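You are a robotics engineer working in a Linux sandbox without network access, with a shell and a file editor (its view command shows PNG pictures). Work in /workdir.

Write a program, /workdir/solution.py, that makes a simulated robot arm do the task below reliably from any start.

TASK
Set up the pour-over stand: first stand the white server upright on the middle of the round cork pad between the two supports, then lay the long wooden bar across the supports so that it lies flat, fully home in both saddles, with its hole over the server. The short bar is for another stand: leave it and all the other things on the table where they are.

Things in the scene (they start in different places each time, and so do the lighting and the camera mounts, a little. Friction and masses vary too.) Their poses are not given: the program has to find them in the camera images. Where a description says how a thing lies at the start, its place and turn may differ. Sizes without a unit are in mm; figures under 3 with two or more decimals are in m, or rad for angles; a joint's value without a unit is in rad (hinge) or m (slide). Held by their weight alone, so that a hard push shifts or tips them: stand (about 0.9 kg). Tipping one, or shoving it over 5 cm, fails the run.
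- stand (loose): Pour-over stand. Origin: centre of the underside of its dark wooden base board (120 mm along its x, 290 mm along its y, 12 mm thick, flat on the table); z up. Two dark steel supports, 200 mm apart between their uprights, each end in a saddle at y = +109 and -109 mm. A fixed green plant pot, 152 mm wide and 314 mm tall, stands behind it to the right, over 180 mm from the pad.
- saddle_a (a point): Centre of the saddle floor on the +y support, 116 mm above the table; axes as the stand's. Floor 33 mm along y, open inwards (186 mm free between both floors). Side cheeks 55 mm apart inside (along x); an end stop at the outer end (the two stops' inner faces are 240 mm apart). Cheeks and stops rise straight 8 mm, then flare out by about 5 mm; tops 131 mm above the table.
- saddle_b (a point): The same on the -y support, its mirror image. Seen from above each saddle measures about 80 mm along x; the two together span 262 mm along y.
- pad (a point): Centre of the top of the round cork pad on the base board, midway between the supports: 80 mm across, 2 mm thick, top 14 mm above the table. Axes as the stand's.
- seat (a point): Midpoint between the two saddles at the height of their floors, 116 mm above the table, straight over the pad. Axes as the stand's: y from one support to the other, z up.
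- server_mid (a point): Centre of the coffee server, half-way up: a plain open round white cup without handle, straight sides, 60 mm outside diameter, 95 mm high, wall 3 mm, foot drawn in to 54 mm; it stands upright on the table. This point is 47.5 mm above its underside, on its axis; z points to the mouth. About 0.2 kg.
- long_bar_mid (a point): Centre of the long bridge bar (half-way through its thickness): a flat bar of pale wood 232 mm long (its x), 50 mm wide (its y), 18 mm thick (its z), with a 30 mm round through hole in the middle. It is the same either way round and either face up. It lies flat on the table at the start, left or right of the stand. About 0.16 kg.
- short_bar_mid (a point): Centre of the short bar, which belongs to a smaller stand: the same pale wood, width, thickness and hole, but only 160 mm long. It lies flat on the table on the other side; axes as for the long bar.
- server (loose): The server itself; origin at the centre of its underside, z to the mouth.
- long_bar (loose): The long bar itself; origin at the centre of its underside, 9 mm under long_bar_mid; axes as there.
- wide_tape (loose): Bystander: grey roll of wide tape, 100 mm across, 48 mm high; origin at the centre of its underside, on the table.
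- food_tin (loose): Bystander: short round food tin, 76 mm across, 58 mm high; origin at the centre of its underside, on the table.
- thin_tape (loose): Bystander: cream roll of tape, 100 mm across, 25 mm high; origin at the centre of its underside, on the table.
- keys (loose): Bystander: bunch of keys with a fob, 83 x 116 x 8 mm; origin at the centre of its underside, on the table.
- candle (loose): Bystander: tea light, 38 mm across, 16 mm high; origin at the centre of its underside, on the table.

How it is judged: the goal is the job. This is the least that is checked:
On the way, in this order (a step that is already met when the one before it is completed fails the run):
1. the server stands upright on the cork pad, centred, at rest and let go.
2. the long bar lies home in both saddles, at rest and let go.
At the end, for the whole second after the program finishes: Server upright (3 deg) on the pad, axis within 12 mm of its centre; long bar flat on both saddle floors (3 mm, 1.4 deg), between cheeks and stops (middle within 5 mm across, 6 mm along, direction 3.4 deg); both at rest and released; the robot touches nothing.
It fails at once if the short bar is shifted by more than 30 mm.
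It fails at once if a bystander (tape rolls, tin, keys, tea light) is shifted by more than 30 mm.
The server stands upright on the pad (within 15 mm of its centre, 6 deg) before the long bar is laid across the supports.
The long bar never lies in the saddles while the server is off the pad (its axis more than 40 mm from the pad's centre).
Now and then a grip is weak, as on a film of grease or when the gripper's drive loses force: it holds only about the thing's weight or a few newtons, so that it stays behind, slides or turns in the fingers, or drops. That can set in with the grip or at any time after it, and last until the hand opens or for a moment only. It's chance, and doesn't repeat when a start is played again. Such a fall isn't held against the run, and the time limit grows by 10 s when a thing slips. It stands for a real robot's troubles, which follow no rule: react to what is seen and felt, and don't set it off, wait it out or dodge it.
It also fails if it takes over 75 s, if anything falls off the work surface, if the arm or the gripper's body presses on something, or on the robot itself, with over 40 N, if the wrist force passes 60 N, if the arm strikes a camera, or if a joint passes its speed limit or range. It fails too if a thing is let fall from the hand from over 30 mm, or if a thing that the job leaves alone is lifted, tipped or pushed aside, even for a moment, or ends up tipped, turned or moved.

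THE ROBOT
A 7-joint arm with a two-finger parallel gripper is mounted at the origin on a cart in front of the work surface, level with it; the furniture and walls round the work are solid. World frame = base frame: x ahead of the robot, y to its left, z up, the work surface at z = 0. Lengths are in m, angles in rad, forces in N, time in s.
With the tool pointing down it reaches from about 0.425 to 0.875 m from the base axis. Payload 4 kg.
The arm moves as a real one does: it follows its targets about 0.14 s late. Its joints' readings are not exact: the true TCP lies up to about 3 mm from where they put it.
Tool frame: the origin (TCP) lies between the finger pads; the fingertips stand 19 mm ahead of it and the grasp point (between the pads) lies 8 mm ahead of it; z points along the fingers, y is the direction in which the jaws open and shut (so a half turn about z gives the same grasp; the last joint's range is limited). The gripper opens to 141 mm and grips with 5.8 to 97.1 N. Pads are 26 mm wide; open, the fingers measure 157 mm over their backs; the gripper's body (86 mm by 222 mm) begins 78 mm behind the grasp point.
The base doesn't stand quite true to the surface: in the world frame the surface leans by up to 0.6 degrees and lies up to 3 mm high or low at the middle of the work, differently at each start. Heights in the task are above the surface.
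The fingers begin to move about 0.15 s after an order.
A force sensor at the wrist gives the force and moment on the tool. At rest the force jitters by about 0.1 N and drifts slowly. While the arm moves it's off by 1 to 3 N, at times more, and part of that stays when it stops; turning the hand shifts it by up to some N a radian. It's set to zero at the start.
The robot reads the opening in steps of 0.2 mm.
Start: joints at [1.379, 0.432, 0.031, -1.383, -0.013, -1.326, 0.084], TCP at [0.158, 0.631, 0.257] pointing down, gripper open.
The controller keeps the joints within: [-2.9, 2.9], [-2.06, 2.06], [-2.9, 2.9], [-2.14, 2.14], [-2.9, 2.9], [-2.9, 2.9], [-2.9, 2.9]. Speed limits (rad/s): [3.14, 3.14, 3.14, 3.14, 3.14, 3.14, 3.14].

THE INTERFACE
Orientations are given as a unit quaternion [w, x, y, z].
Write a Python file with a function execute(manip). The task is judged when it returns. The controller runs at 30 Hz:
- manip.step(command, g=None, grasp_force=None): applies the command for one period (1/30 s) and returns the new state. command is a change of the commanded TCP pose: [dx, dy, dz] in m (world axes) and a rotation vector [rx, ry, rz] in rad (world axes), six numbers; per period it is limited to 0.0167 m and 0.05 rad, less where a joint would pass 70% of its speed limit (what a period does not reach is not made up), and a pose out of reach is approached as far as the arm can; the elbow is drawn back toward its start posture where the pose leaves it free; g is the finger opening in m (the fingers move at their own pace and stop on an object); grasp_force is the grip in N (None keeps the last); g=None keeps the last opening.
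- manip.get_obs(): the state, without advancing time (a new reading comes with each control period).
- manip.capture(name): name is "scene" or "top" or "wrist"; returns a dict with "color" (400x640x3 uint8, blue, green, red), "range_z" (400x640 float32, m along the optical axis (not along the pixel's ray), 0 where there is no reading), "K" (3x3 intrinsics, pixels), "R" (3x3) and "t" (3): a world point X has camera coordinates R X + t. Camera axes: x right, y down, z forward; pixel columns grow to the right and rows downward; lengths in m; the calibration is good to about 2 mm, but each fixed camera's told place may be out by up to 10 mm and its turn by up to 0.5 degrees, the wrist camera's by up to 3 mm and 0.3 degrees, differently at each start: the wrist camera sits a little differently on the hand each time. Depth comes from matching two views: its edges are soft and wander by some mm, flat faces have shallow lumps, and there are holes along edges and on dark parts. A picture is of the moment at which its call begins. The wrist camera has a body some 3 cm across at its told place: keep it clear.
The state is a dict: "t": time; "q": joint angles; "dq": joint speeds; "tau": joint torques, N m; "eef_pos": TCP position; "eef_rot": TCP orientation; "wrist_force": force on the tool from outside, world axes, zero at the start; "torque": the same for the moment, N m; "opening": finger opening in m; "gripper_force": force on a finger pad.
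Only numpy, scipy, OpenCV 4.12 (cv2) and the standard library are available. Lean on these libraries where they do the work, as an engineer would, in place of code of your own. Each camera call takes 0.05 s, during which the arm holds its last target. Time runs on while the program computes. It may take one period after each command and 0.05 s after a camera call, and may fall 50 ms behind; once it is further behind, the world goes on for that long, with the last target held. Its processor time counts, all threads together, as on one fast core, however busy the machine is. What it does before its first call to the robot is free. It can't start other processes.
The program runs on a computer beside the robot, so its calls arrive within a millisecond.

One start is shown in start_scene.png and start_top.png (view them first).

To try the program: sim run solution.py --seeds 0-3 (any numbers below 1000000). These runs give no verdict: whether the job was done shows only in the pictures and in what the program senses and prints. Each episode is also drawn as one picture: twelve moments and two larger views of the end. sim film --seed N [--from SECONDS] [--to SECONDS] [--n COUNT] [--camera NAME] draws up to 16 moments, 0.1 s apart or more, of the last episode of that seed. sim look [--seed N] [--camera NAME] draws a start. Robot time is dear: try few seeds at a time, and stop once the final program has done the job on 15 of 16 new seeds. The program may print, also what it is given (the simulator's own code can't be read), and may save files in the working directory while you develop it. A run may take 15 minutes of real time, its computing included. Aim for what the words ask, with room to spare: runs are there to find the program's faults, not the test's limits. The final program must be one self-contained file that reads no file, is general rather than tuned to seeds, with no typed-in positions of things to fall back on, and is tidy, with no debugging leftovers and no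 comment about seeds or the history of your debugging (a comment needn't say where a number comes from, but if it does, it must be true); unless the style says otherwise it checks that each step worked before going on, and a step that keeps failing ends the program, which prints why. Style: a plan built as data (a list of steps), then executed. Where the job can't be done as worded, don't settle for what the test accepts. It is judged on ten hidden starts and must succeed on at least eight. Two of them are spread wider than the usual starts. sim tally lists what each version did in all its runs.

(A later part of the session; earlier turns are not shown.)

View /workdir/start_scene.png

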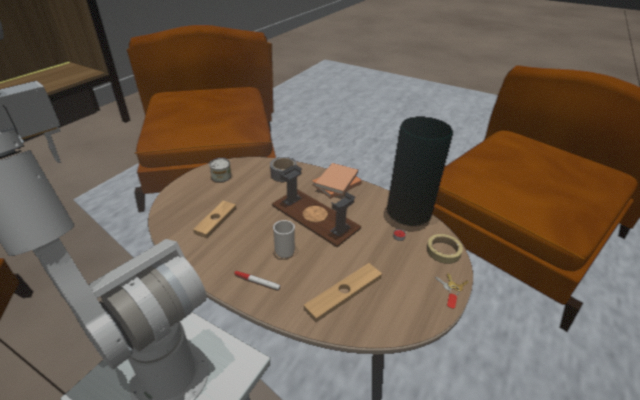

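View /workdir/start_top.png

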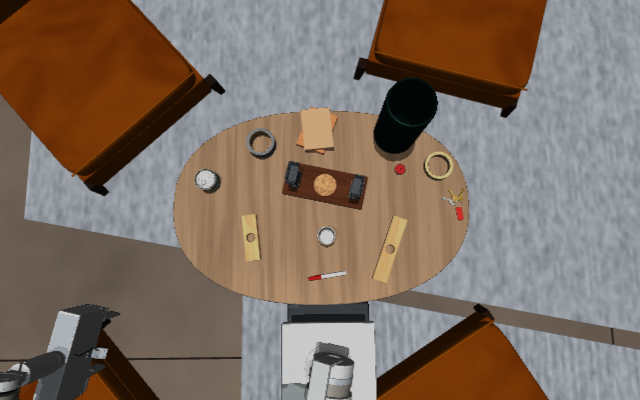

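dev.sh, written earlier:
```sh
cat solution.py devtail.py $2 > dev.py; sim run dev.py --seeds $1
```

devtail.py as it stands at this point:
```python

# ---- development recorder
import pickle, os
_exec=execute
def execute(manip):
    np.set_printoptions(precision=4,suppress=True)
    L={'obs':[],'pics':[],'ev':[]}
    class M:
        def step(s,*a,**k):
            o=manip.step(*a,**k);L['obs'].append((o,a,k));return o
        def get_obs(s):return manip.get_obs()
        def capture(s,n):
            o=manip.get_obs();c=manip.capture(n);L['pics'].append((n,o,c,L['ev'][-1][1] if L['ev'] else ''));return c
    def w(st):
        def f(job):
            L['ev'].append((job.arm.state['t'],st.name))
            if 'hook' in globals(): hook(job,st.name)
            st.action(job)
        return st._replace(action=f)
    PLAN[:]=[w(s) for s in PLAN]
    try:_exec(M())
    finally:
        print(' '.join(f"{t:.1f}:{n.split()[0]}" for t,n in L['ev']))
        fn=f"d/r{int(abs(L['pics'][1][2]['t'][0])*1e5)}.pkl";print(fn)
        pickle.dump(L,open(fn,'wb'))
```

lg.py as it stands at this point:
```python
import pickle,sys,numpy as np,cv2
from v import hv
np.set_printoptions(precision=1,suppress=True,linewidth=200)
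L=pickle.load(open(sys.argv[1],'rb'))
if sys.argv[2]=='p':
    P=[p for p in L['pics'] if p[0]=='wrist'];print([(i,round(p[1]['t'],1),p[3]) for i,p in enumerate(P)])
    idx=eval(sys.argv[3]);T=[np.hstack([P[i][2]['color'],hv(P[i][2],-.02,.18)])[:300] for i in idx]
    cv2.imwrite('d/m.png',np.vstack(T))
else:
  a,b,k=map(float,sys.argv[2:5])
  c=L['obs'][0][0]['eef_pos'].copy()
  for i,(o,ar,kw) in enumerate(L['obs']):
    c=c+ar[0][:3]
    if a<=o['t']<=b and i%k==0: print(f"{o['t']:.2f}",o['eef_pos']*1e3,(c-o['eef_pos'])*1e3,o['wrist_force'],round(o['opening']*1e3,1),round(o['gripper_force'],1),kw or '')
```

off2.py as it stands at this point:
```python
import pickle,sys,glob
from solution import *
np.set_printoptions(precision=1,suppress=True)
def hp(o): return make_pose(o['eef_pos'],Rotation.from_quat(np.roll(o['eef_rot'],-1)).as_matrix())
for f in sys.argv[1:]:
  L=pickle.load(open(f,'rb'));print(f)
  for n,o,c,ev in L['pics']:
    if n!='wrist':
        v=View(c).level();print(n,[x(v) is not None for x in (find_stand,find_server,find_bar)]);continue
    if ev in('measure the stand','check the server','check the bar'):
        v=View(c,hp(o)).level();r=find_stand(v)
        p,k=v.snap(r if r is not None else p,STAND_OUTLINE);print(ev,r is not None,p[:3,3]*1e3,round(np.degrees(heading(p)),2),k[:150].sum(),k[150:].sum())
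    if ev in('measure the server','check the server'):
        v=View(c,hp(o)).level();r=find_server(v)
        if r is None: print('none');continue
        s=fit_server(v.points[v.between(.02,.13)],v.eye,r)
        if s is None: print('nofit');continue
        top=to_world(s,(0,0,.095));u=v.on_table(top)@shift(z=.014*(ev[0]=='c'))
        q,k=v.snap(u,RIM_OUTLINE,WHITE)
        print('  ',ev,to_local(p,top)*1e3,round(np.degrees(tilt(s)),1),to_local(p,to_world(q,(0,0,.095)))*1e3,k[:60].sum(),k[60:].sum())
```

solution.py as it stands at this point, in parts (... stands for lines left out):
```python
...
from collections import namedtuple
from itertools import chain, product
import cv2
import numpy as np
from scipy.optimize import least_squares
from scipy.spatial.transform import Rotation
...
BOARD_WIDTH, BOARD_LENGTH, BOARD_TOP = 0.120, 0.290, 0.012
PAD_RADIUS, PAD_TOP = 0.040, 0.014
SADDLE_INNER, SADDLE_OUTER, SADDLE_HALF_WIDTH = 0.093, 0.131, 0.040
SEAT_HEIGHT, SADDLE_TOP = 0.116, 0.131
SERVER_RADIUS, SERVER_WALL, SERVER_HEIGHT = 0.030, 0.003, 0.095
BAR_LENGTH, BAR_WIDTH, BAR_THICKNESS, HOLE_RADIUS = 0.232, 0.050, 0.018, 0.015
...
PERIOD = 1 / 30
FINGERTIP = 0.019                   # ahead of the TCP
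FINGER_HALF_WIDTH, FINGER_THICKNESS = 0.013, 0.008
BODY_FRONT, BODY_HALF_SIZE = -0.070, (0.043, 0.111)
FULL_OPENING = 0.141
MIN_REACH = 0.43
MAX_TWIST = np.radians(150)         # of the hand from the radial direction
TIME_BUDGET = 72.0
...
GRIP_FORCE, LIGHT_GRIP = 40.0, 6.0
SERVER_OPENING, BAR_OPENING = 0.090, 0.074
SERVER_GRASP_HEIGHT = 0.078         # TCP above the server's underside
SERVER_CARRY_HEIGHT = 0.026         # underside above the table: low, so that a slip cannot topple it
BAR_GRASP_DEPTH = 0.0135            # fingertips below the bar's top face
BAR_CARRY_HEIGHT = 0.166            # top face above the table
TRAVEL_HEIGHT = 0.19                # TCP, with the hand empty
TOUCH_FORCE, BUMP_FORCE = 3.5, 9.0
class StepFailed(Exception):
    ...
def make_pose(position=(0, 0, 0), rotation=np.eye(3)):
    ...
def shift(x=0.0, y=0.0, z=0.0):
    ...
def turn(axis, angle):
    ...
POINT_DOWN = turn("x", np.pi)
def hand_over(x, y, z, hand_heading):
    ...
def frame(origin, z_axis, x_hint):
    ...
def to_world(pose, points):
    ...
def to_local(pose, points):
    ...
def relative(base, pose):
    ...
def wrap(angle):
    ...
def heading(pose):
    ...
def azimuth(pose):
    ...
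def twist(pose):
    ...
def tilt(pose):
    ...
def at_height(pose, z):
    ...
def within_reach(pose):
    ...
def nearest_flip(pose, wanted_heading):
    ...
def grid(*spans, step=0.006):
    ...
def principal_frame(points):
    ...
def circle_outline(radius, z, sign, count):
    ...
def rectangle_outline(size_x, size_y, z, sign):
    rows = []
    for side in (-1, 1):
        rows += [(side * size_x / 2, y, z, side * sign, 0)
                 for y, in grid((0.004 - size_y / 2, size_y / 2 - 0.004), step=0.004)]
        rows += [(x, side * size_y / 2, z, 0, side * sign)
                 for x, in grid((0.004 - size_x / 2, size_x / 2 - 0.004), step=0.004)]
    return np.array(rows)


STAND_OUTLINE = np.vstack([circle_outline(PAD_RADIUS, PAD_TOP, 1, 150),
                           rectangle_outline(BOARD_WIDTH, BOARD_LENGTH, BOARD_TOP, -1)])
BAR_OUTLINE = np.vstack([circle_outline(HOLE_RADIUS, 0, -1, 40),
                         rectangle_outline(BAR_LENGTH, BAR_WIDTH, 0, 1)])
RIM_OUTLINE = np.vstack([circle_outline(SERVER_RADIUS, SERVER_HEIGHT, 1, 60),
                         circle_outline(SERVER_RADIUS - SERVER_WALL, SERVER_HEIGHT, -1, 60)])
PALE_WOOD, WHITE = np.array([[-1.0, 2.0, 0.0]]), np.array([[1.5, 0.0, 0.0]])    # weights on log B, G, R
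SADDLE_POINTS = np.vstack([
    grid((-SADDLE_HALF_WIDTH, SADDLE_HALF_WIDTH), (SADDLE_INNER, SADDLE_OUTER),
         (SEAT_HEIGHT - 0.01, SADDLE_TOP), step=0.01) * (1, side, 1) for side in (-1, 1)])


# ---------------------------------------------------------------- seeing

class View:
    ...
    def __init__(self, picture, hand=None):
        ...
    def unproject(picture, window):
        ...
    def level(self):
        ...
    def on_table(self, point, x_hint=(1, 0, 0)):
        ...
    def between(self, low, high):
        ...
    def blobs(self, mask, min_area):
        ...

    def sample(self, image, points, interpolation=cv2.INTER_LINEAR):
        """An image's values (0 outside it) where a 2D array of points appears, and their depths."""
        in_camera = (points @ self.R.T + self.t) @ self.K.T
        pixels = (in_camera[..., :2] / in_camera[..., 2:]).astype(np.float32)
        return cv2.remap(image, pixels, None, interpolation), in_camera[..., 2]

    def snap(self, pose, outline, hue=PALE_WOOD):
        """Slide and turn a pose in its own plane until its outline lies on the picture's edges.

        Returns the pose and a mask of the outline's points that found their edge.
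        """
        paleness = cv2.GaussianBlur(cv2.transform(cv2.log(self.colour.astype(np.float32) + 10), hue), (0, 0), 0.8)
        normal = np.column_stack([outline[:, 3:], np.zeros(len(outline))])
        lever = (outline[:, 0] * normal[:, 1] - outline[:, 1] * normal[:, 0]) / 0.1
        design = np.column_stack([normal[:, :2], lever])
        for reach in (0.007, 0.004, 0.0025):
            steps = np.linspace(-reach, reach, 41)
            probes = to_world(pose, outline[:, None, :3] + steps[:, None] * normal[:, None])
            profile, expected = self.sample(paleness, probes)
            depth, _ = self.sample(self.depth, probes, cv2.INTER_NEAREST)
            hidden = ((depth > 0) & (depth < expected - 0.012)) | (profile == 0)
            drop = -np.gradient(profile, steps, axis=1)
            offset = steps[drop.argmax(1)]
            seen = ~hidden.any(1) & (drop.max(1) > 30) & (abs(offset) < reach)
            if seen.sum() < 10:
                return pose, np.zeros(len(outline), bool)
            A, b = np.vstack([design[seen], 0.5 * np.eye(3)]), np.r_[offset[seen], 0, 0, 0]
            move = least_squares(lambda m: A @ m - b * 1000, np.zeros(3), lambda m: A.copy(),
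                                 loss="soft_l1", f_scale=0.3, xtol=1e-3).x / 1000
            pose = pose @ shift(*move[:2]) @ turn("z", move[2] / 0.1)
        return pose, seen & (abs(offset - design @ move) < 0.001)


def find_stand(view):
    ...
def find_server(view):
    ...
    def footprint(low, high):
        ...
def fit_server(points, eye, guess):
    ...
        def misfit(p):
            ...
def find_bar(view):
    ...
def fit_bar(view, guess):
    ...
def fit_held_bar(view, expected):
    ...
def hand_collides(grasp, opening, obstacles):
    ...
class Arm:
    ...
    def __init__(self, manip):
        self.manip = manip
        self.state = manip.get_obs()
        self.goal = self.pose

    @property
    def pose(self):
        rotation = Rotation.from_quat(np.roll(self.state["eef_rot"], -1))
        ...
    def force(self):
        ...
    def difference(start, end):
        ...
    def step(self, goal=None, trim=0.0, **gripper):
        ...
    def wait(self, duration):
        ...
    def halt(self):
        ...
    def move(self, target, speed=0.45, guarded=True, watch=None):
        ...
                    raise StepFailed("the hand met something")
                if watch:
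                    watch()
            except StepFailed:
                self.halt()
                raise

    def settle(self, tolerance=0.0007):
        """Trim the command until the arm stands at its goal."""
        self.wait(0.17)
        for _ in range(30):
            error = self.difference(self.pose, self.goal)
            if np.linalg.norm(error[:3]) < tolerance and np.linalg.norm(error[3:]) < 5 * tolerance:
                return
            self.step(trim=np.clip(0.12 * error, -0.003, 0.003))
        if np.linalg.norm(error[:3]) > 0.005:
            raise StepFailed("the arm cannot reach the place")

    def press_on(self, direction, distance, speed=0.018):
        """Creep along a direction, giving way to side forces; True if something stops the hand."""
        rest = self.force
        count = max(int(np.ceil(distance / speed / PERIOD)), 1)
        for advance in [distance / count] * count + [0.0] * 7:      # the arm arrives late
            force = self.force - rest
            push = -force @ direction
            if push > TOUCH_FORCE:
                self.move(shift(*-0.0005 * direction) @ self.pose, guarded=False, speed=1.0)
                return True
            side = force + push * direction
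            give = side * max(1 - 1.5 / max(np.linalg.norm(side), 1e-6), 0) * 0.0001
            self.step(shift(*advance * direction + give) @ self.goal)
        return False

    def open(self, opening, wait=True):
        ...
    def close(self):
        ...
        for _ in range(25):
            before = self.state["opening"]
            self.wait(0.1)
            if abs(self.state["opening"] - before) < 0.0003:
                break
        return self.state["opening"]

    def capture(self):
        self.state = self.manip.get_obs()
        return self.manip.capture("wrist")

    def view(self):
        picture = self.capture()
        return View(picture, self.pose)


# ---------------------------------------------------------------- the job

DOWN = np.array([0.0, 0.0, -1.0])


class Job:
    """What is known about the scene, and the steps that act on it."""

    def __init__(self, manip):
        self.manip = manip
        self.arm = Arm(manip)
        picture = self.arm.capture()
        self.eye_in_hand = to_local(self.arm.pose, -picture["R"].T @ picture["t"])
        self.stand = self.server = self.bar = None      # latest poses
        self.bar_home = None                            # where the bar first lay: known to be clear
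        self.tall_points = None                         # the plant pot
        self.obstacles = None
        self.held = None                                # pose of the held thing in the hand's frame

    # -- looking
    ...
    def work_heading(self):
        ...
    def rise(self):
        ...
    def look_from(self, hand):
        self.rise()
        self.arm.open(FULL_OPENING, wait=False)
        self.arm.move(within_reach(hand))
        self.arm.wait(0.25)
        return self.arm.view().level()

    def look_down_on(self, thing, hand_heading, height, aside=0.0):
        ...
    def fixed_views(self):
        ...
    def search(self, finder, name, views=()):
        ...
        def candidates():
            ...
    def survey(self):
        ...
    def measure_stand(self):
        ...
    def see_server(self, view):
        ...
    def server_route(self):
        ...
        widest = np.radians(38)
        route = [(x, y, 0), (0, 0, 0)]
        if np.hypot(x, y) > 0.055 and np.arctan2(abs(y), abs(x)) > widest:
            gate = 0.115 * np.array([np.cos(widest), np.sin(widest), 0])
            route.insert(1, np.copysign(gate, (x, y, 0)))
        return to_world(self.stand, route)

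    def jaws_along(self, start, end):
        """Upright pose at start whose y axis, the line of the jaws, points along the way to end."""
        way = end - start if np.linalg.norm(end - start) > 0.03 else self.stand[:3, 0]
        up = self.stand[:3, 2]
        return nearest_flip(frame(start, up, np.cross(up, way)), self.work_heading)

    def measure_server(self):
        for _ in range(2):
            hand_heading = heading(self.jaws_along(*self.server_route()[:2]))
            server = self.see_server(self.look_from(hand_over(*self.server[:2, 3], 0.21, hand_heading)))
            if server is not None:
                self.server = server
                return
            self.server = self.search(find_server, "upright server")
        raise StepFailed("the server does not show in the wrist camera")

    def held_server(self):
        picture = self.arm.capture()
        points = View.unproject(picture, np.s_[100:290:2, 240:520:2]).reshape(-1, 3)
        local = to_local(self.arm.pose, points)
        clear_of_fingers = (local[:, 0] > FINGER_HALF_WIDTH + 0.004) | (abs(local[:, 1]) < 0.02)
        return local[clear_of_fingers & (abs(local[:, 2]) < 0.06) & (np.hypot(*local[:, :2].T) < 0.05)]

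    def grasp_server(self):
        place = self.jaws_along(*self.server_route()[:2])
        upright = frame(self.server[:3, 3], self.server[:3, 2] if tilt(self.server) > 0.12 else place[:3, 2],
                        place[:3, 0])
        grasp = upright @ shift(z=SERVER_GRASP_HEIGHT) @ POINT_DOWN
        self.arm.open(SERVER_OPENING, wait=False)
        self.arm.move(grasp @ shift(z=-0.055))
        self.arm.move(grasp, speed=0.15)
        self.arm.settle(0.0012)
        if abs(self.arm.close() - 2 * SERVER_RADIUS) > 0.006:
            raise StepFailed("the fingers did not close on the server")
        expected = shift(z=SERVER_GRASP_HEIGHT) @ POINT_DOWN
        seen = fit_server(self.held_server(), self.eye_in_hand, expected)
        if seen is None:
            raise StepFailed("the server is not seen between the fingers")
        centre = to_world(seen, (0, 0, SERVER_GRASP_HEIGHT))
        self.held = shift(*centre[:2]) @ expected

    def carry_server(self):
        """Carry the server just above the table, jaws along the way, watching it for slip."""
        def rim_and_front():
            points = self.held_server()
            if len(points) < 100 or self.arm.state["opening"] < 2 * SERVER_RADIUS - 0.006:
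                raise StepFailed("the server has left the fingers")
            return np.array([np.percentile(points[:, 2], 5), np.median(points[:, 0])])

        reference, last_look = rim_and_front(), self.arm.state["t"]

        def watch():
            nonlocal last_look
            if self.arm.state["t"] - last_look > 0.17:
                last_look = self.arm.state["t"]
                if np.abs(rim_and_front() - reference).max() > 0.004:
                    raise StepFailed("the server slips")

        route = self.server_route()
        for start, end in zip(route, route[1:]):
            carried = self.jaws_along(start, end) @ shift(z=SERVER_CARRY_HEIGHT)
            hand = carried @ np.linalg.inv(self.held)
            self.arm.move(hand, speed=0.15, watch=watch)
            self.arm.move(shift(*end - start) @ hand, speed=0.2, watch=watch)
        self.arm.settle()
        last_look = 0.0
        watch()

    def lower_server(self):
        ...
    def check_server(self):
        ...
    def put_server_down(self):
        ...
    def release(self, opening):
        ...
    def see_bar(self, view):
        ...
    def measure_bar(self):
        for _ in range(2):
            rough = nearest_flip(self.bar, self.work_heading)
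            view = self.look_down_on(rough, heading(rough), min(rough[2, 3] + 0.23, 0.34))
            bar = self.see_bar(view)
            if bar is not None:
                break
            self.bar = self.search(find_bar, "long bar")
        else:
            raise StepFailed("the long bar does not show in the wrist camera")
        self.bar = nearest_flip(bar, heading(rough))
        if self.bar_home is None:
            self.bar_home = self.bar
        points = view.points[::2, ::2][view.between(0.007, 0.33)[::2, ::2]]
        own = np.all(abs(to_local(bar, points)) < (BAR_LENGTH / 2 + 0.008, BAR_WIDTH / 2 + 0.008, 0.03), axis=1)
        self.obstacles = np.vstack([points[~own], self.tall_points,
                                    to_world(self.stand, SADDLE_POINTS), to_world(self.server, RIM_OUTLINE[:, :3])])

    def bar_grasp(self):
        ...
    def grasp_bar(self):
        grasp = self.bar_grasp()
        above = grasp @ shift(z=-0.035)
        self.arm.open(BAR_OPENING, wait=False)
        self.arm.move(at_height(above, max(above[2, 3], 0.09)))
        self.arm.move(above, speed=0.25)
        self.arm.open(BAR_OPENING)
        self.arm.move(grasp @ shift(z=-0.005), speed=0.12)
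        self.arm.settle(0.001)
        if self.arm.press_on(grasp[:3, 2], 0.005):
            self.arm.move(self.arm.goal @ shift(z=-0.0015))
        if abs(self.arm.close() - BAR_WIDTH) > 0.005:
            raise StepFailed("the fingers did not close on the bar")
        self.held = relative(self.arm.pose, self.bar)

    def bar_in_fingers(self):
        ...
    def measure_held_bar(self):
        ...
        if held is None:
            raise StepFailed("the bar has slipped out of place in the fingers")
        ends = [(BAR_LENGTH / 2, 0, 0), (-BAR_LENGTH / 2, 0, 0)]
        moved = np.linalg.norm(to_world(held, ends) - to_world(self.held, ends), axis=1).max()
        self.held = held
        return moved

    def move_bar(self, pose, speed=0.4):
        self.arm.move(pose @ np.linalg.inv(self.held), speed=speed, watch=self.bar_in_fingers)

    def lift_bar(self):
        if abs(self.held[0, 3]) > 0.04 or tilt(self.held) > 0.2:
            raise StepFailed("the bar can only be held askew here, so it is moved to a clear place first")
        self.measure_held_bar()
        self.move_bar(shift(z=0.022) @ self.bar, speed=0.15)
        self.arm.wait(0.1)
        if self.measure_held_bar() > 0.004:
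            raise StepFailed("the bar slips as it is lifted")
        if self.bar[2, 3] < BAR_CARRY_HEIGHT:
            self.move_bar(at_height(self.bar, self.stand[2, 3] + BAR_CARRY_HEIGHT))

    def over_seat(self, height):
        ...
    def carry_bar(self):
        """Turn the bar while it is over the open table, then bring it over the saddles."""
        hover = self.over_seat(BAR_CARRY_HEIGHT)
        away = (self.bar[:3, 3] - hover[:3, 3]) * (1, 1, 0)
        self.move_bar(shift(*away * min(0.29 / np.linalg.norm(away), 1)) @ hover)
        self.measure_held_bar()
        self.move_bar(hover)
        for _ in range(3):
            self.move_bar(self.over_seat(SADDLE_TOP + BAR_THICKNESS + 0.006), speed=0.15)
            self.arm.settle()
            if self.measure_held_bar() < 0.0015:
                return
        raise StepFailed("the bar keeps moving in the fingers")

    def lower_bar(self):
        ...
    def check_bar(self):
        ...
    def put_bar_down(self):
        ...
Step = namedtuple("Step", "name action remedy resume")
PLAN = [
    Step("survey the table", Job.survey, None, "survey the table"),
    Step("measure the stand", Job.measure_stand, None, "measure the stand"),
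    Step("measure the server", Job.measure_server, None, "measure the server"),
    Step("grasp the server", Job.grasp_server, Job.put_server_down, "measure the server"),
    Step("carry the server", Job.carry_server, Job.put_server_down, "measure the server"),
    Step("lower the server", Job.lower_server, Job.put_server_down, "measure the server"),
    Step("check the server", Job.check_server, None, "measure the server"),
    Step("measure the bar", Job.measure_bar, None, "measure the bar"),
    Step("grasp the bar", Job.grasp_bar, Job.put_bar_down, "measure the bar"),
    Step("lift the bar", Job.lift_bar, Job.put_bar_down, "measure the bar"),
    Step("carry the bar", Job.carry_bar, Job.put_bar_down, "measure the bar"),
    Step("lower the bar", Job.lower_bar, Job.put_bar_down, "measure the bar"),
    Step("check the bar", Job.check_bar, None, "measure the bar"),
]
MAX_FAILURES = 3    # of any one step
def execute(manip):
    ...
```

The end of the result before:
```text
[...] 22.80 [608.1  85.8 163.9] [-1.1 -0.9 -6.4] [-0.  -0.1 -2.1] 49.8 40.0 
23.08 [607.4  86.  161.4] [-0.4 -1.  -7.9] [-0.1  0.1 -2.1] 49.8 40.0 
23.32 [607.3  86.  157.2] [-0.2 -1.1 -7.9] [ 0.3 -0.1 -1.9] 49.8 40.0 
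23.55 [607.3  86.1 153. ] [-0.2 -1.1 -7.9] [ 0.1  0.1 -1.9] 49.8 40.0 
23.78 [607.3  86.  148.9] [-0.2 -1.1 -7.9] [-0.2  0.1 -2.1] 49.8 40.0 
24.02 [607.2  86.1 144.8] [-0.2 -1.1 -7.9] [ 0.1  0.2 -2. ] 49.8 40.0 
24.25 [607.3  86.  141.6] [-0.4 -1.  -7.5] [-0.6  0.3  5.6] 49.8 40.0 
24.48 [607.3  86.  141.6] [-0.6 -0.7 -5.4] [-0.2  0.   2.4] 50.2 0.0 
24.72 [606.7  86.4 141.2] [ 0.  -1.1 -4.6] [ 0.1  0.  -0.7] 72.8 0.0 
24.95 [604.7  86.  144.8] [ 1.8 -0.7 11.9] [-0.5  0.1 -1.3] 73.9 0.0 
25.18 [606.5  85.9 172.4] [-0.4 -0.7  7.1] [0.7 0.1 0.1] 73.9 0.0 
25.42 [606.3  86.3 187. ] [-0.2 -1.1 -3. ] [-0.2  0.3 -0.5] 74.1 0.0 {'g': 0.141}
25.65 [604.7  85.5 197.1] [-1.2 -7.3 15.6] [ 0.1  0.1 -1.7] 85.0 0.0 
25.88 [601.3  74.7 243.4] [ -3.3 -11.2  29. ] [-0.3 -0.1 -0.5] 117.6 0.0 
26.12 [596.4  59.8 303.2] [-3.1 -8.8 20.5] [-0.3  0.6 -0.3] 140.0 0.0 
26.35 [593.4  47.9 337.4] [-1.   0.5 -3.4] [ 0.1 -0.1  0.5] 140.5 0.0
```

```bash
cd /workdir; cat > ed.py <<'E'
class Ed:
    def __init__(s): s.s=open('solution.py').read()
    def rep(s,a,b):
        assert s.s.count(a)==1,(s.s.count(a),a)
        s.s=s.s.replace(a,b)
    def span(s,a,b,new):
        i=s.s.index(a);j=s.s.index(b,i);s.s=s.s[:i]+new+s.s[j:]
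    def save(s): open('solution.py','w').write(s.s)
E
python3 - <<'E'
from ed import Ed
e=Ed()
e.rep("def snap(self, pose, outline, hue=PALE_WOOD):","def snap(self, pose, outline):")
e.rep('''        paleness = cv2.GaussianBlur(cv2.transform(cv2.log(self.colour.astype(np.float32) + 10), hue), (0, 0), 0.8)
''','''        blue, green, _ = cv2.split(cv2.log(self.colour.astype(np.float32) + 10))
        paleness = cv2.GaussianBlur(2 * green - blue, (0, 0), 0.8)
''')
e.span("RIM_OUTLINE =","SADDLE_POINTS =","RIM_POINTS = circle_outline(SERVER_RADIUS, SERVER_HEIGHT, 1, 60)[:, :3]\n")
e.rep("RIM_OUTLINE[:, :3]","RIM_POINTS")
e.span("    def settle(","    def press_on",'''    def come_to_rest(self):
        self.wait(0.17)
        for _ in range(15):
            before = self.pose
            self.wait(2 * PERIOD)
            if np.linalg.norm(self.difference(before, self.pose)[:3]) < 0.0004:
                return

    def settle(self):
        """Trim the command until the arm stands at its goal."""
        for _ in range(3):
            self.come_to_rest()
            error = self.difference(self.pose, self.goal)
            if np.linalg.norm(error[:3]) < 0.0012 and np.linalg.norm(error[3:]) < 0.006:
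                return
            if np.linalg.norm(error[:3]) > 0.015:
                self.goal = self.pose
                raise StepFailed("the arm cannot reach the place")
            self.step(trim=0.8 * error)

''')
e.rep("self.arm.settle(0.0012)","self.arm.settle()")
e.rep("self.arm.settle(0.001)","self.arm.settle()")
e.rep('''        self.arm.wait(0.25)
        return self.arm.view().level()''','''        self.arm.come_to_rest()
        self.arm.goal = self.arm.pose
        return self.arm.view().level()''')
e.rep('''        self.goal = self.pose

    @property
    def pose''','''        self.goal = self.pose
        self.camera_error = np.zeros(3)

    @property
    def pose''')
e.span("    def capture(self)","    def view(self)",'''    def capture(self):
        """A wrist picture, with the camera's place corrected."""
        self.state = self.manip.get_obs()
        picture = dict(self.manip.capture("wrist"))
        picture["t"] = picture["t"] + picture["R"] @ self.pose[:3, :3] @ self.camera_error
        return picture

    def calibrate_camera(self):
        """Find the sideways error of the wrist camera's told place from where it sees the open fingers.

        Returns the camera's place in the hand's frame.
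        """
        picture = self.capture()
        x, y, z = to_local(self.pose, View.unproject(picture, np.s_[:, :])[picture["range_z"] > 0]).T
        pads, half = (z > -0.025) & (z < 0.005), self.state["opening"] / 2
        faces = [y[pads & (abs(x) < 0.006) & (abs(side * y - half) < 0.006)] for side in (-1, 1)]
        if min(map(len, faces)) > 50:
            middle = np.mean([np.median(face) for face in faces])
            flanks = x[pads & (x > 0.004) & (abs(abs(y - middle) - half - FINGER_THICKNESS / 2) < 0.0015)]
            if len(flanks) > 20:
                self.camera_error += (np.median(flanks) - FINGER_HALF_WIDTH, middle, 0)
        return to_local(self.pose, -picture["R"].T @ picture["t"])

''')
e.rep('''        picture = self.arm.capture()
        self.eye_in_hand = to_local(self.arm.pose, -picture["R"].T @ picture["t"])
''','''        self.eye_in_hand = self.arm.calibrate_camera()
''')
e.span("    def jaws_along","    def measure_server",'''    def jaws_along(self, start, end, wanted_heading=None):
        """Upright pose at start whose y axis, the line of the jaws, points along the way to end."""
        way = end - start if np.linalg.norm(end - start) > 0.03 else self.stand[:3, 0]
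        up = self.stand[:3, 2]
        if wanted_heading is None:
            wanted_heading = azimuth(self.arm.goal) + twist(self.arm.goal)
        return nearest_flip(frame(start, up, np.cross(up, way)), wanted_heading)

''')
e.rep("hand_heading = heading(self.jaws_along(*self.server_route()[:2]))","hand_heading = heading(self.jaws_along(*self.server_route()[:2], azimuth(self.server) + np.pi / 4))")
e.rep('''        route = self.server_route()
        for start, end in zip(route, route[1:]):
            carried = self.jaws_along(start, end) @ shift(z=SERVER_CARRY_HEIGHT)
            hand = carried @ np.linalg.inv(self.held)
            self.arm.move(hand, speed=0.15, watch=watch)
''','''        route = self.server_route()
        for leg, (start, end) in enumerate(zip(route, route[1:])):
            hand = self.jaws_along(start, end) @ shift(z=SERVER_CARRY_HEIGHT) @ np.linalg.inv(self.held)
            self.arm.move(hand, speed=0.15, guarded=leg > 0, watch=watch)
''')
e.rep('''    def move_bar(self, pose, speed=0.4):
        self.arm.move(pose @ np.linalg.inv(self.held), speed=speed, watch=self.bar_in_fingers)''','''    def move_bar(self, pose, speed=0.4, guarded=True):
        self.arm.move(pose @ np.linalg.inv(self.held), speed, guarded, watch=self.bar_in_fingers)''')
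e.rep("self.move_bar(shift(z=0.022) @ self.bar, speed=0.15)","self.move_bar(shift(z=0.022) @ self.bar, speed=0.15, guarded=False)")
e.save()
t=open('devtail.py').read()
t=t.replace("        pickle.dump(L,open(fn,'wb'))\n","""        P=L['pics'];L['pics']=[];L['n']=0
        for i in range(0,len(P),30):
            pickle.dump(P[i:i+30],open(fn+f'.{L["n"]}','wb'));L['n']+=1
        pickle.dump(L,open(fn,'wb'))
""")
open('devtail.py','w').write(t)
open('ld.py','w').write('''import pickle
def load(f):
    L=pickle.load(open(f,'rb'))
    for i in range(L.get('n',0)):L['pics']+=pickle.load(open(f+f'.{i}','rb'))
    return L
''')
for f in('lg.py','off2.py'):
    t=open(f).read().replace("pickle.load(open(sys.argv[1],'rb'))","load(sys.argv[1])").replace("pickle.load(open(f,'rb'))","load(f)");open(f,'w').write("from ld import load\n"+t)
E
df -h . | tail -1; sh dev.sh 1,4,5,7
```

```text
/dev/vda        252G  2.3G   79G   3% /
seed 1: ran (38.98 s)
  peaks (forces smoothed over 0.04 s; joint_speed as a share of its limit): {'wrist_N': 10.69, 'joint_speed': 0.44}
  printed:
    server: 1.7 mm from the pad's centre
    21.6 s: could not lift the bar: the bar has left the fingers
    bar: -0.7 mm along, 0.1 mm across, higher end 0.0 mm over its seat
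    Done after 37.6 s.
    0.0:survey 0.0:measure 3.4:measure 4.7:grasp 7.1:carry 11.3:lower 13.4:check 15.4:measure 17.4:grasp 20.9:lift 22.9:measure 24.9:grasp 28.4:lift 29.9:carry 33.6:lower 36.0:check
    d/r1848.pkl
seed 4: ran (35.45 s)
  peaks (forces smoothed over 0.04 s; joint_speed as a share of its limit): {'wrist_N': 9.59, 'joint_speed': 0.44}
  printed:
    server: 0.2 mm from the pad's centre
    bar: 0.7 mm along, 0.1 mm across, higher end 1.0 mm over its seat
    Done after 34.1 s.
    0.0:survey 0.0:measure 3.3:measure 5.8:grasp 8.2:carry 14.0:lower 16.1:check 20.1:measure 22.2:grasp 26.0:lift 27.5:carry 30.3:lower 32.6:check
    d/r2020.pkl
seed 5: ran (43.21 s, 0.06 s of it while the program computed)
  peaks (forces smoothed over 0.04 s; joint_speed as a share of its limit): {'wrist_N': 11.56, 'joint_speed': 0.44}
  printed:
    9.0 s: could not carry the server: the server slips
    server: 1.0 mm from the pad's centre
    bar: 0.7 mm along, -0.5 mm across, higher end 0.3 mm over its seat
    Done after 41.8 s.
    0.0:survey 0.0:measure 3.5:measure 5.9:grasp 8.4:carry 11.3:measure 12.8:grasp 15.2:carry 21.5:lower 23.6:check 27.2:measure 29.5:grasp 33.6:lift 35.2:carry 38.1:lower 40.5:check
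    d/r1727.pkl
seed 7: ran (31.13 s, 0.1 s of it while the program computed)
  peaks (forces smoothed over 0.04 s; joint_speed as a share of its limit): {'wrist_N': 8.54, 'joint_speed': 0.52}
  printed:
    server: 0.2 mm from the pad's centre
    bar: 0.5 mm along, 0.5 mm across, higher end 0.6 mm over its seat
    Done after 29.7 s.
    0.0:survey 0.0:measure 3.7:measure 5.4:grasp 7.8:carry 12.3:lower 14.4:check 16.1:measure 18.0:grasp 21.5:lift 23.0:carry 26.1:lower 28.4:check
    d/r963.pkl
seed 1 drawn, picture: /workdir/pics/film_14_1.png
seed 4 drawn, picture: /workdir/pics/film_14_4.png
seed 5 drawn, picture: /workdir/pics/film_14_5.png
seed 7 drawn, picture: /workdir/pics/film_14_7.png
4 run
```

```bash
cd /workdir; sim film --seed 1 --from 20.6 --to 23.6 --n 12 --camera wrist; python3 lg.py d/r1848.pkl 20.6 23 2; echo; python3 lg.py d/r1727.pkl 8.2 11 2;python3 lg.py d/r1727.pkl p [3,5,6,7,8]
```

View /workdir/d/m.png

View /workdir/pics/film_14_5.png

```text
picture: /workdir/pics/part_3_1.png
20.63 [427.9 370.   26.2] [-3.6  2.4 -0. ] [ 1.1 -0.2  0.1] 67.2 0.0 
20.70 [427.8 370.   26.1] [-3.5  2.4  0.1] [ 1.1 -0.2  0.2] 58.6 0.0 
20.77 [427.9 369.8  26.1] [-3.6  2.5  0.1] [1.2 0.2 0.9] 49.8 38.2 
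20.83 [427.9 369.8  26.1] [-3.5  2.6  0.1] [ 1.4 -0.   0.7] 49.8 40.0 
20.90 [427.8 369.7  26.1] [-3.5  2.6  0.1] [1.6 0.  1.2] 49.8 40.0 
21.02 [427.6 369.7  26. ] [-3.3  2.7  1. ] [1.6 0.1 1.2] 49.9 10.0 
21.08 [427.5 369.6  26. ] [-3.1  2.8  3.3] [ 1.4 -0.1  0.4] 49.9 8.6 
21.15 [427.4 369.6  26.2] [-3.   2.8  6.2] [ 1.4 -0.  -1.2] 49.9 8.5 
21.22 [426.9 369.2  26.9] [-2.5  3.2  9.2] [ 1.1 -0.  -1.7] 49.9 8.5 
21.28 [426.7 369.   29.6] [-2.2  3.4 10.3] [ 1.1 -0.1 -1.5] 49.9 8.5 
21.35 [426.8 369.4  33.6] [-2.2  3.1  9.8] [ 0.6 -0.1 -1. ] 49.9 8.5 
21.42 [426.9 369.8  37.9] [-2.3  2.7  8.2] [ 0.9  0.  -0.5] 49.6 8.4 
21.48 [426.9 369.7  42.3] [-2.3  2.7  5.5] [ 0.8 -0.2  0.1] 33.6 0.0 
21.55 [427.5 369.9  45.2] [-3.9  2.5 -0.3] [ 0.9 -0.   0.8] 14.7 0.0 
21.62 [427.8 370.3  46. ] [-5.1  2.1 -3.9] [ 0.9 -0.   0.7] 3.7 0.0 
21.68 [428.1 370.4  46. ] [-5.4  2.  -3.9] [ 1.3 -0.2  0.6] 1.0 0.0 
21.75 [427.9 370.7  45.8] [-5.3  1.7 -3.7] [ 0.9 -0.3 -0.1] 0.5 0.0 
21.82 [427.7 370.7  45.3] [-5.   1.7 -3.3] [ 1.1 -0.   0.3] 3.5 0.0 
21.88 [427.4 370.8  44.8] [-4.7  1.6 -2.7] [ 0.9 -0.2  0.1] 11.4 0.0 
21.95 [427.2 371.   44.2] [-4.5  1.5 -2.1] [ 1.1 -0.2 -0. ] 20.5 0.0 
22.02 [427.1 371.   43.7] [-4.4  1.4 -1.6] [ 0.9 -0.1 -0.1] 29.8 0.0 
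22.08 [427.  370.8  43.2] [-4.3  1.6 -1.2] [ 1.1 -0.1  0. ] 39.2 0.0 
22.15 [426.9 370.7  43. ] [-4.3  1.7 -0.9] [ 1.1 -0.1  0.1] 48.6 0.0 
22.22 [426.9 370.6  42.7] [-4.2  1.8 -0.7] [ 1.1 -0.1  0.1] 58.2 0.0 
22.28 [426.8 370.5  42.6] [-4.1  1.9 -0.5] [ 1.1 -0.2  0.2] 67.7 0.0 
22.35 [426.7 370.5  42.5] [-4.1  1.9 -0.4] [ 1.1 -0.2  0.2] 72.5 0.0 
22.42 [426.6 370.4  42.4] [-3.9  2.   1.4] [ 1.  -0.1  0.1] 73.6 0.0 
22.48 [426.6 370.4  42.4] [-3.9  2.   5.9] [ 1.2 -0.1  0.2] 73.9 0.0 
22.55 [426.4 370.1  42.7] [-3.6  2.3 12.2] [ 1.4  0.1 -1. ] 73.9 0.0 
22.62 [425.2 369.   46.2] [-2.4  3.5 16.4] [ 1.1 -0.5 -0.8] 73.9 0.0 
22.68 [424.8 368.6  52.8] [-2.   3.9 17.6] [ 1.2 -0.8 -0. ] 73.9 0.0 
22.75 [425.4 369.2  60.9] [-2.5  3.3 16.8] [ 1.3 -0.5 -0.1] 73.9 0.0 
22.82 [426.2 370.1  69.1] [-3.3  2.5 14.2] [ 1.2 -0.1  0.5] 73.9 0.0 
22.88 [426.9 370.9  76.6] [-4.1  1.6 10. ] [1.1 0.1 0.6] 74.1 0.0 
22.95 [427.3 371.4  82.3] [-4.4  1.2  5.5] [1.4 0.2 1.4] 74.1 0.0 

8.22 [499.7 -67.3  73.8] [-1.4 -0.8 -4.9] [ 1.  -0.3  2.1] 60.0 40.0 
8.28 [499.7 -67.2  73.8] [-1.4 -0.9 -4.9] [ 1.  -0.1  3.3] 60.0 40.0 
8.35 [499.7 -67.3  73.4] [-1.4 -0.8 -4.5] [ 2.2 -0.8 -0.6] 58.4 9.5 
8.42 [499.6 -67.4  73.3] [-1.3 -0.8 -4.4] [ 1.5 -0.5 -0.2] 58.4 3.9 
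8.58 [499.5 -67.3  73.5] [-1.2 -0.8 -3.7] [ 1.4 -0.5 -0.8] 58.4 3.7 
8.65 [499.6 -67.4  73.9] [-1.6 -0.8 -1.9] [ 1.4 -0.4 -1. ] 58.4 3.7 
8.77 [499.4 -67.4  76. ] [-1.6 -0.9 -0.6] [ 1.8 -0.4 -0.9] 58.4 3.7 
8.83 [498.4 -67.4  77.6] [-0.8 -0.9  1.9] [ 1.8 -0.5 -0.9] 58.4 3.7 
8.95 [497.2 -67.5  82.3] [-0.6 -1.  -6.2] [ 1.  -0.4  0.1] 58.4 3.7 
9.02 [497.6 -67.5  82.8] [ -2.   -1.  -10.2] [ 1.2 -0.5 -0.1] 58.4 3.7 
9.08 [497.8 -67.6  82.7] [ -2.7  -0.9 -10.2] [ 1.  -0.6  0.1] 58.4 3.7 
9.15 [498.1 -67.6  82.2] [-4.6 -0.6 -9.7] [ 1.3 -0.4  0.1] 58.4 3.7 
9.22 [498.2 -67.5  81.3] [-7.1 -0.3 -8.8] [ 1.3 -0.2  0.2] 58.4 3.7 
9.28 [496.9 -67.5  79.9] [-8.7  0.  -7.3] [ 1.7 -0.5  0.2] 58.4 3.7 
9.35 [493.3 -67.5  78. ] [-8.5  0.5 -5.4] [ 2.1 -0.5 -0.7] 58.4 3.7 
9.42 [489.7 -67.2  77.2] [-8.4  0.8 -4.6] [ 1.6 -0.6 -0.7] 58.4 3.7 
9.48 [486.4 -66.5  77. ] [-8.5  0.5 -4.5] [ 1.7 -1.1 -1.3] 58.1 40.0 
9.55 [482.9 -65.2  77. ] [-8.2 -0.3 -4.5] [ 1.7 -0.7 -1.5] 58.1 40.0 
9.62 [479.3 -64.   77.1] [-7.3 -1.1 -4.5] [ 1.4 -0.3 -1.6] 58.1 40.0 
9.68 [476.1 -63.8  77.3] [-6.2 -1.  -4.7] [ 1.2 -0.8 -1.5] 58.1 40.0 
9.75 [473.5 -63.7  77.5] [-4.7 -0.9 -5. ] [ 1.3 -0.8 -1.9] 58.1 40.0 
9.82 [471.7 -63.5  77.8] [-3.  -1.1 -5.2] [ 1.  -0.6 -1.9] 58.1 40.0 
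9.88 [470.4 -63.5  78. ] [-1.7 -1.1 -5.4] [ 0.9 -0.5 -1.8] 58.1 40.0 
9.95 [469.8 -63.5  78. ] [-1.1 -1.1 -5.5] [ 1.1 -0.6 -1.9] 58.1 40.0 
10.02 [469.8 -63.6  78.1] [-1.2 -1.1 -6.5] [ 1.4 -0.6 -1.9] 58.1 40.0 
10.08 [470.2 -63.7  78. ] [-1.5 -0.9 -8.4] [ 1.4 -0.8 -1.9] 58.1 40.0 
10.15 [470.5 -63.8  77.6] [-1.8 -0.8 -8.1] [ 1.4 -0.6 -1.9] 58.1 40.0 
10.22 [470.7 -63.9  77.4] [-2.  -0.8 -7.8] [ 1.4 -0.6 -1.9] 58.1 40.0 
10.28 [470.8 -63.9  77.3] [-2.2 -0.7 -7.7] [ 1.3 -0.7 -1.9] 58.1 40.0 
10.35 [470.9 -64.   77. ] [-2.2 -0.7 -7.5] [ 1.2 -0.3  0.2] 58.1 40.0 {'g': 0.09}
10.42 [471.1 -64.   76.9] [-2.4 -0.7 -7.4] [ 1.6 -0.   3.8] 58.1 40.0 
10.48 [471.1 -64.   76.8] [-2.4 -0.6 -7.3] [ 1.4 -0.3  1.7] 58.7 0.0 
10.55 [471.3 -64.1  76. ] [-2.6 -0.5 -6.5] [ 1.2 -0.7 -0.7] 64.8 0.0 
10.62 [471.4 -64.   75.7] [-2.7 -0.7 -6.2] [ 1.4 -0.2 -0.7] 73.4 0.0 
10.68 [471.3 -64.   75.5] [-2.6 -0.6 -5.9] [ 1.3 -0.5 -0.5] 82.7 0.0 
10.75 [471.2 -64.1  75.3] [-2.5 -0.6 -5.8] [ 1.3 -0.6 -0.4] 88.2 0.0 
10.82 [471.1 -64.1  75.3] [-2.4 -0.6 -4. ] [ 1.2 -0.6 -0.5] 89.6 0.0 
10.88 [471.1 -64.1  75.3] [-2.4 -0.6  0.6] [ 1.6 -0.8 -0.4] 89.9 0.0 
10.95 [469.2 -63.8  75.6] [-0.5 -1.   6.8] [ 1.5 -0.5 -1.7] 89.9 0.0 
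[(0, 0.0, ''), (1, 3.5, 'measure the stand'), (2, 5.9, 'measure the server'), (3, 8.4, 'grasp the server'), (4, 8.5, 'carry the server'), (5, 8.7, 'carry the server'), (6, 8.8, 'carry the server'), (7, 12.8, 'measure the server'), (8, 15.2, 'grasp the server'), (9, 15.2, 'carry the server'), (10, 15.4, 'carry the server'), (11, 15.6, 'carry the server'), (12, 15.8, 'carry the server'), (13, 16.0, 'carry the server'), (14, 16.2, 'carry the server'), (15, 16.4, 'carry the server'), (16, 16.5, 'carry the server'), (17, 16.7, 'carry the server'), (18, 16.9, 'carry the server'), (19, 17.1, 'carry the server'), (20, 17.3, 'carry the server'), (21, 17.4, 'carry the server'), (22, 17.6, 'carry the server'), (23, 17.8, 'carry the server'), (24, 18.0, 'carry the server'), (25, 18.2, 'carry the server'), (26, 18.4, 'carry the server'), (27, 18.6, 'carry the server'), (28, 18.7, 'carry the server'), (29, 18.9, 'carry the server'), (30, 19.1, 'carry the server'), (31, 19.3, 'carry the server'), (32, 19.5, 'carry the server'), (33, 19.6, 'carry the server'), (34, 19.8, 'carry the server'), (35, 20.0, 'carry the server'), (36, 20.2, 'carry the server'), (37, 20.4, 'carry the server'), (38, 20.6, 'carry the server'), (39, 21.5, 'carry the server'), (40, 27.2, 'check the server'), (41, 29.5, 'measure the bar'), (42, 33.6, 'lift the bar'), (43, 34.3, 'lift the bar'), (44, 36.2, 'carry the bar'), (45, 38.1, 'carry the bar'), (46, 41.8, 'check the bar')]
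```

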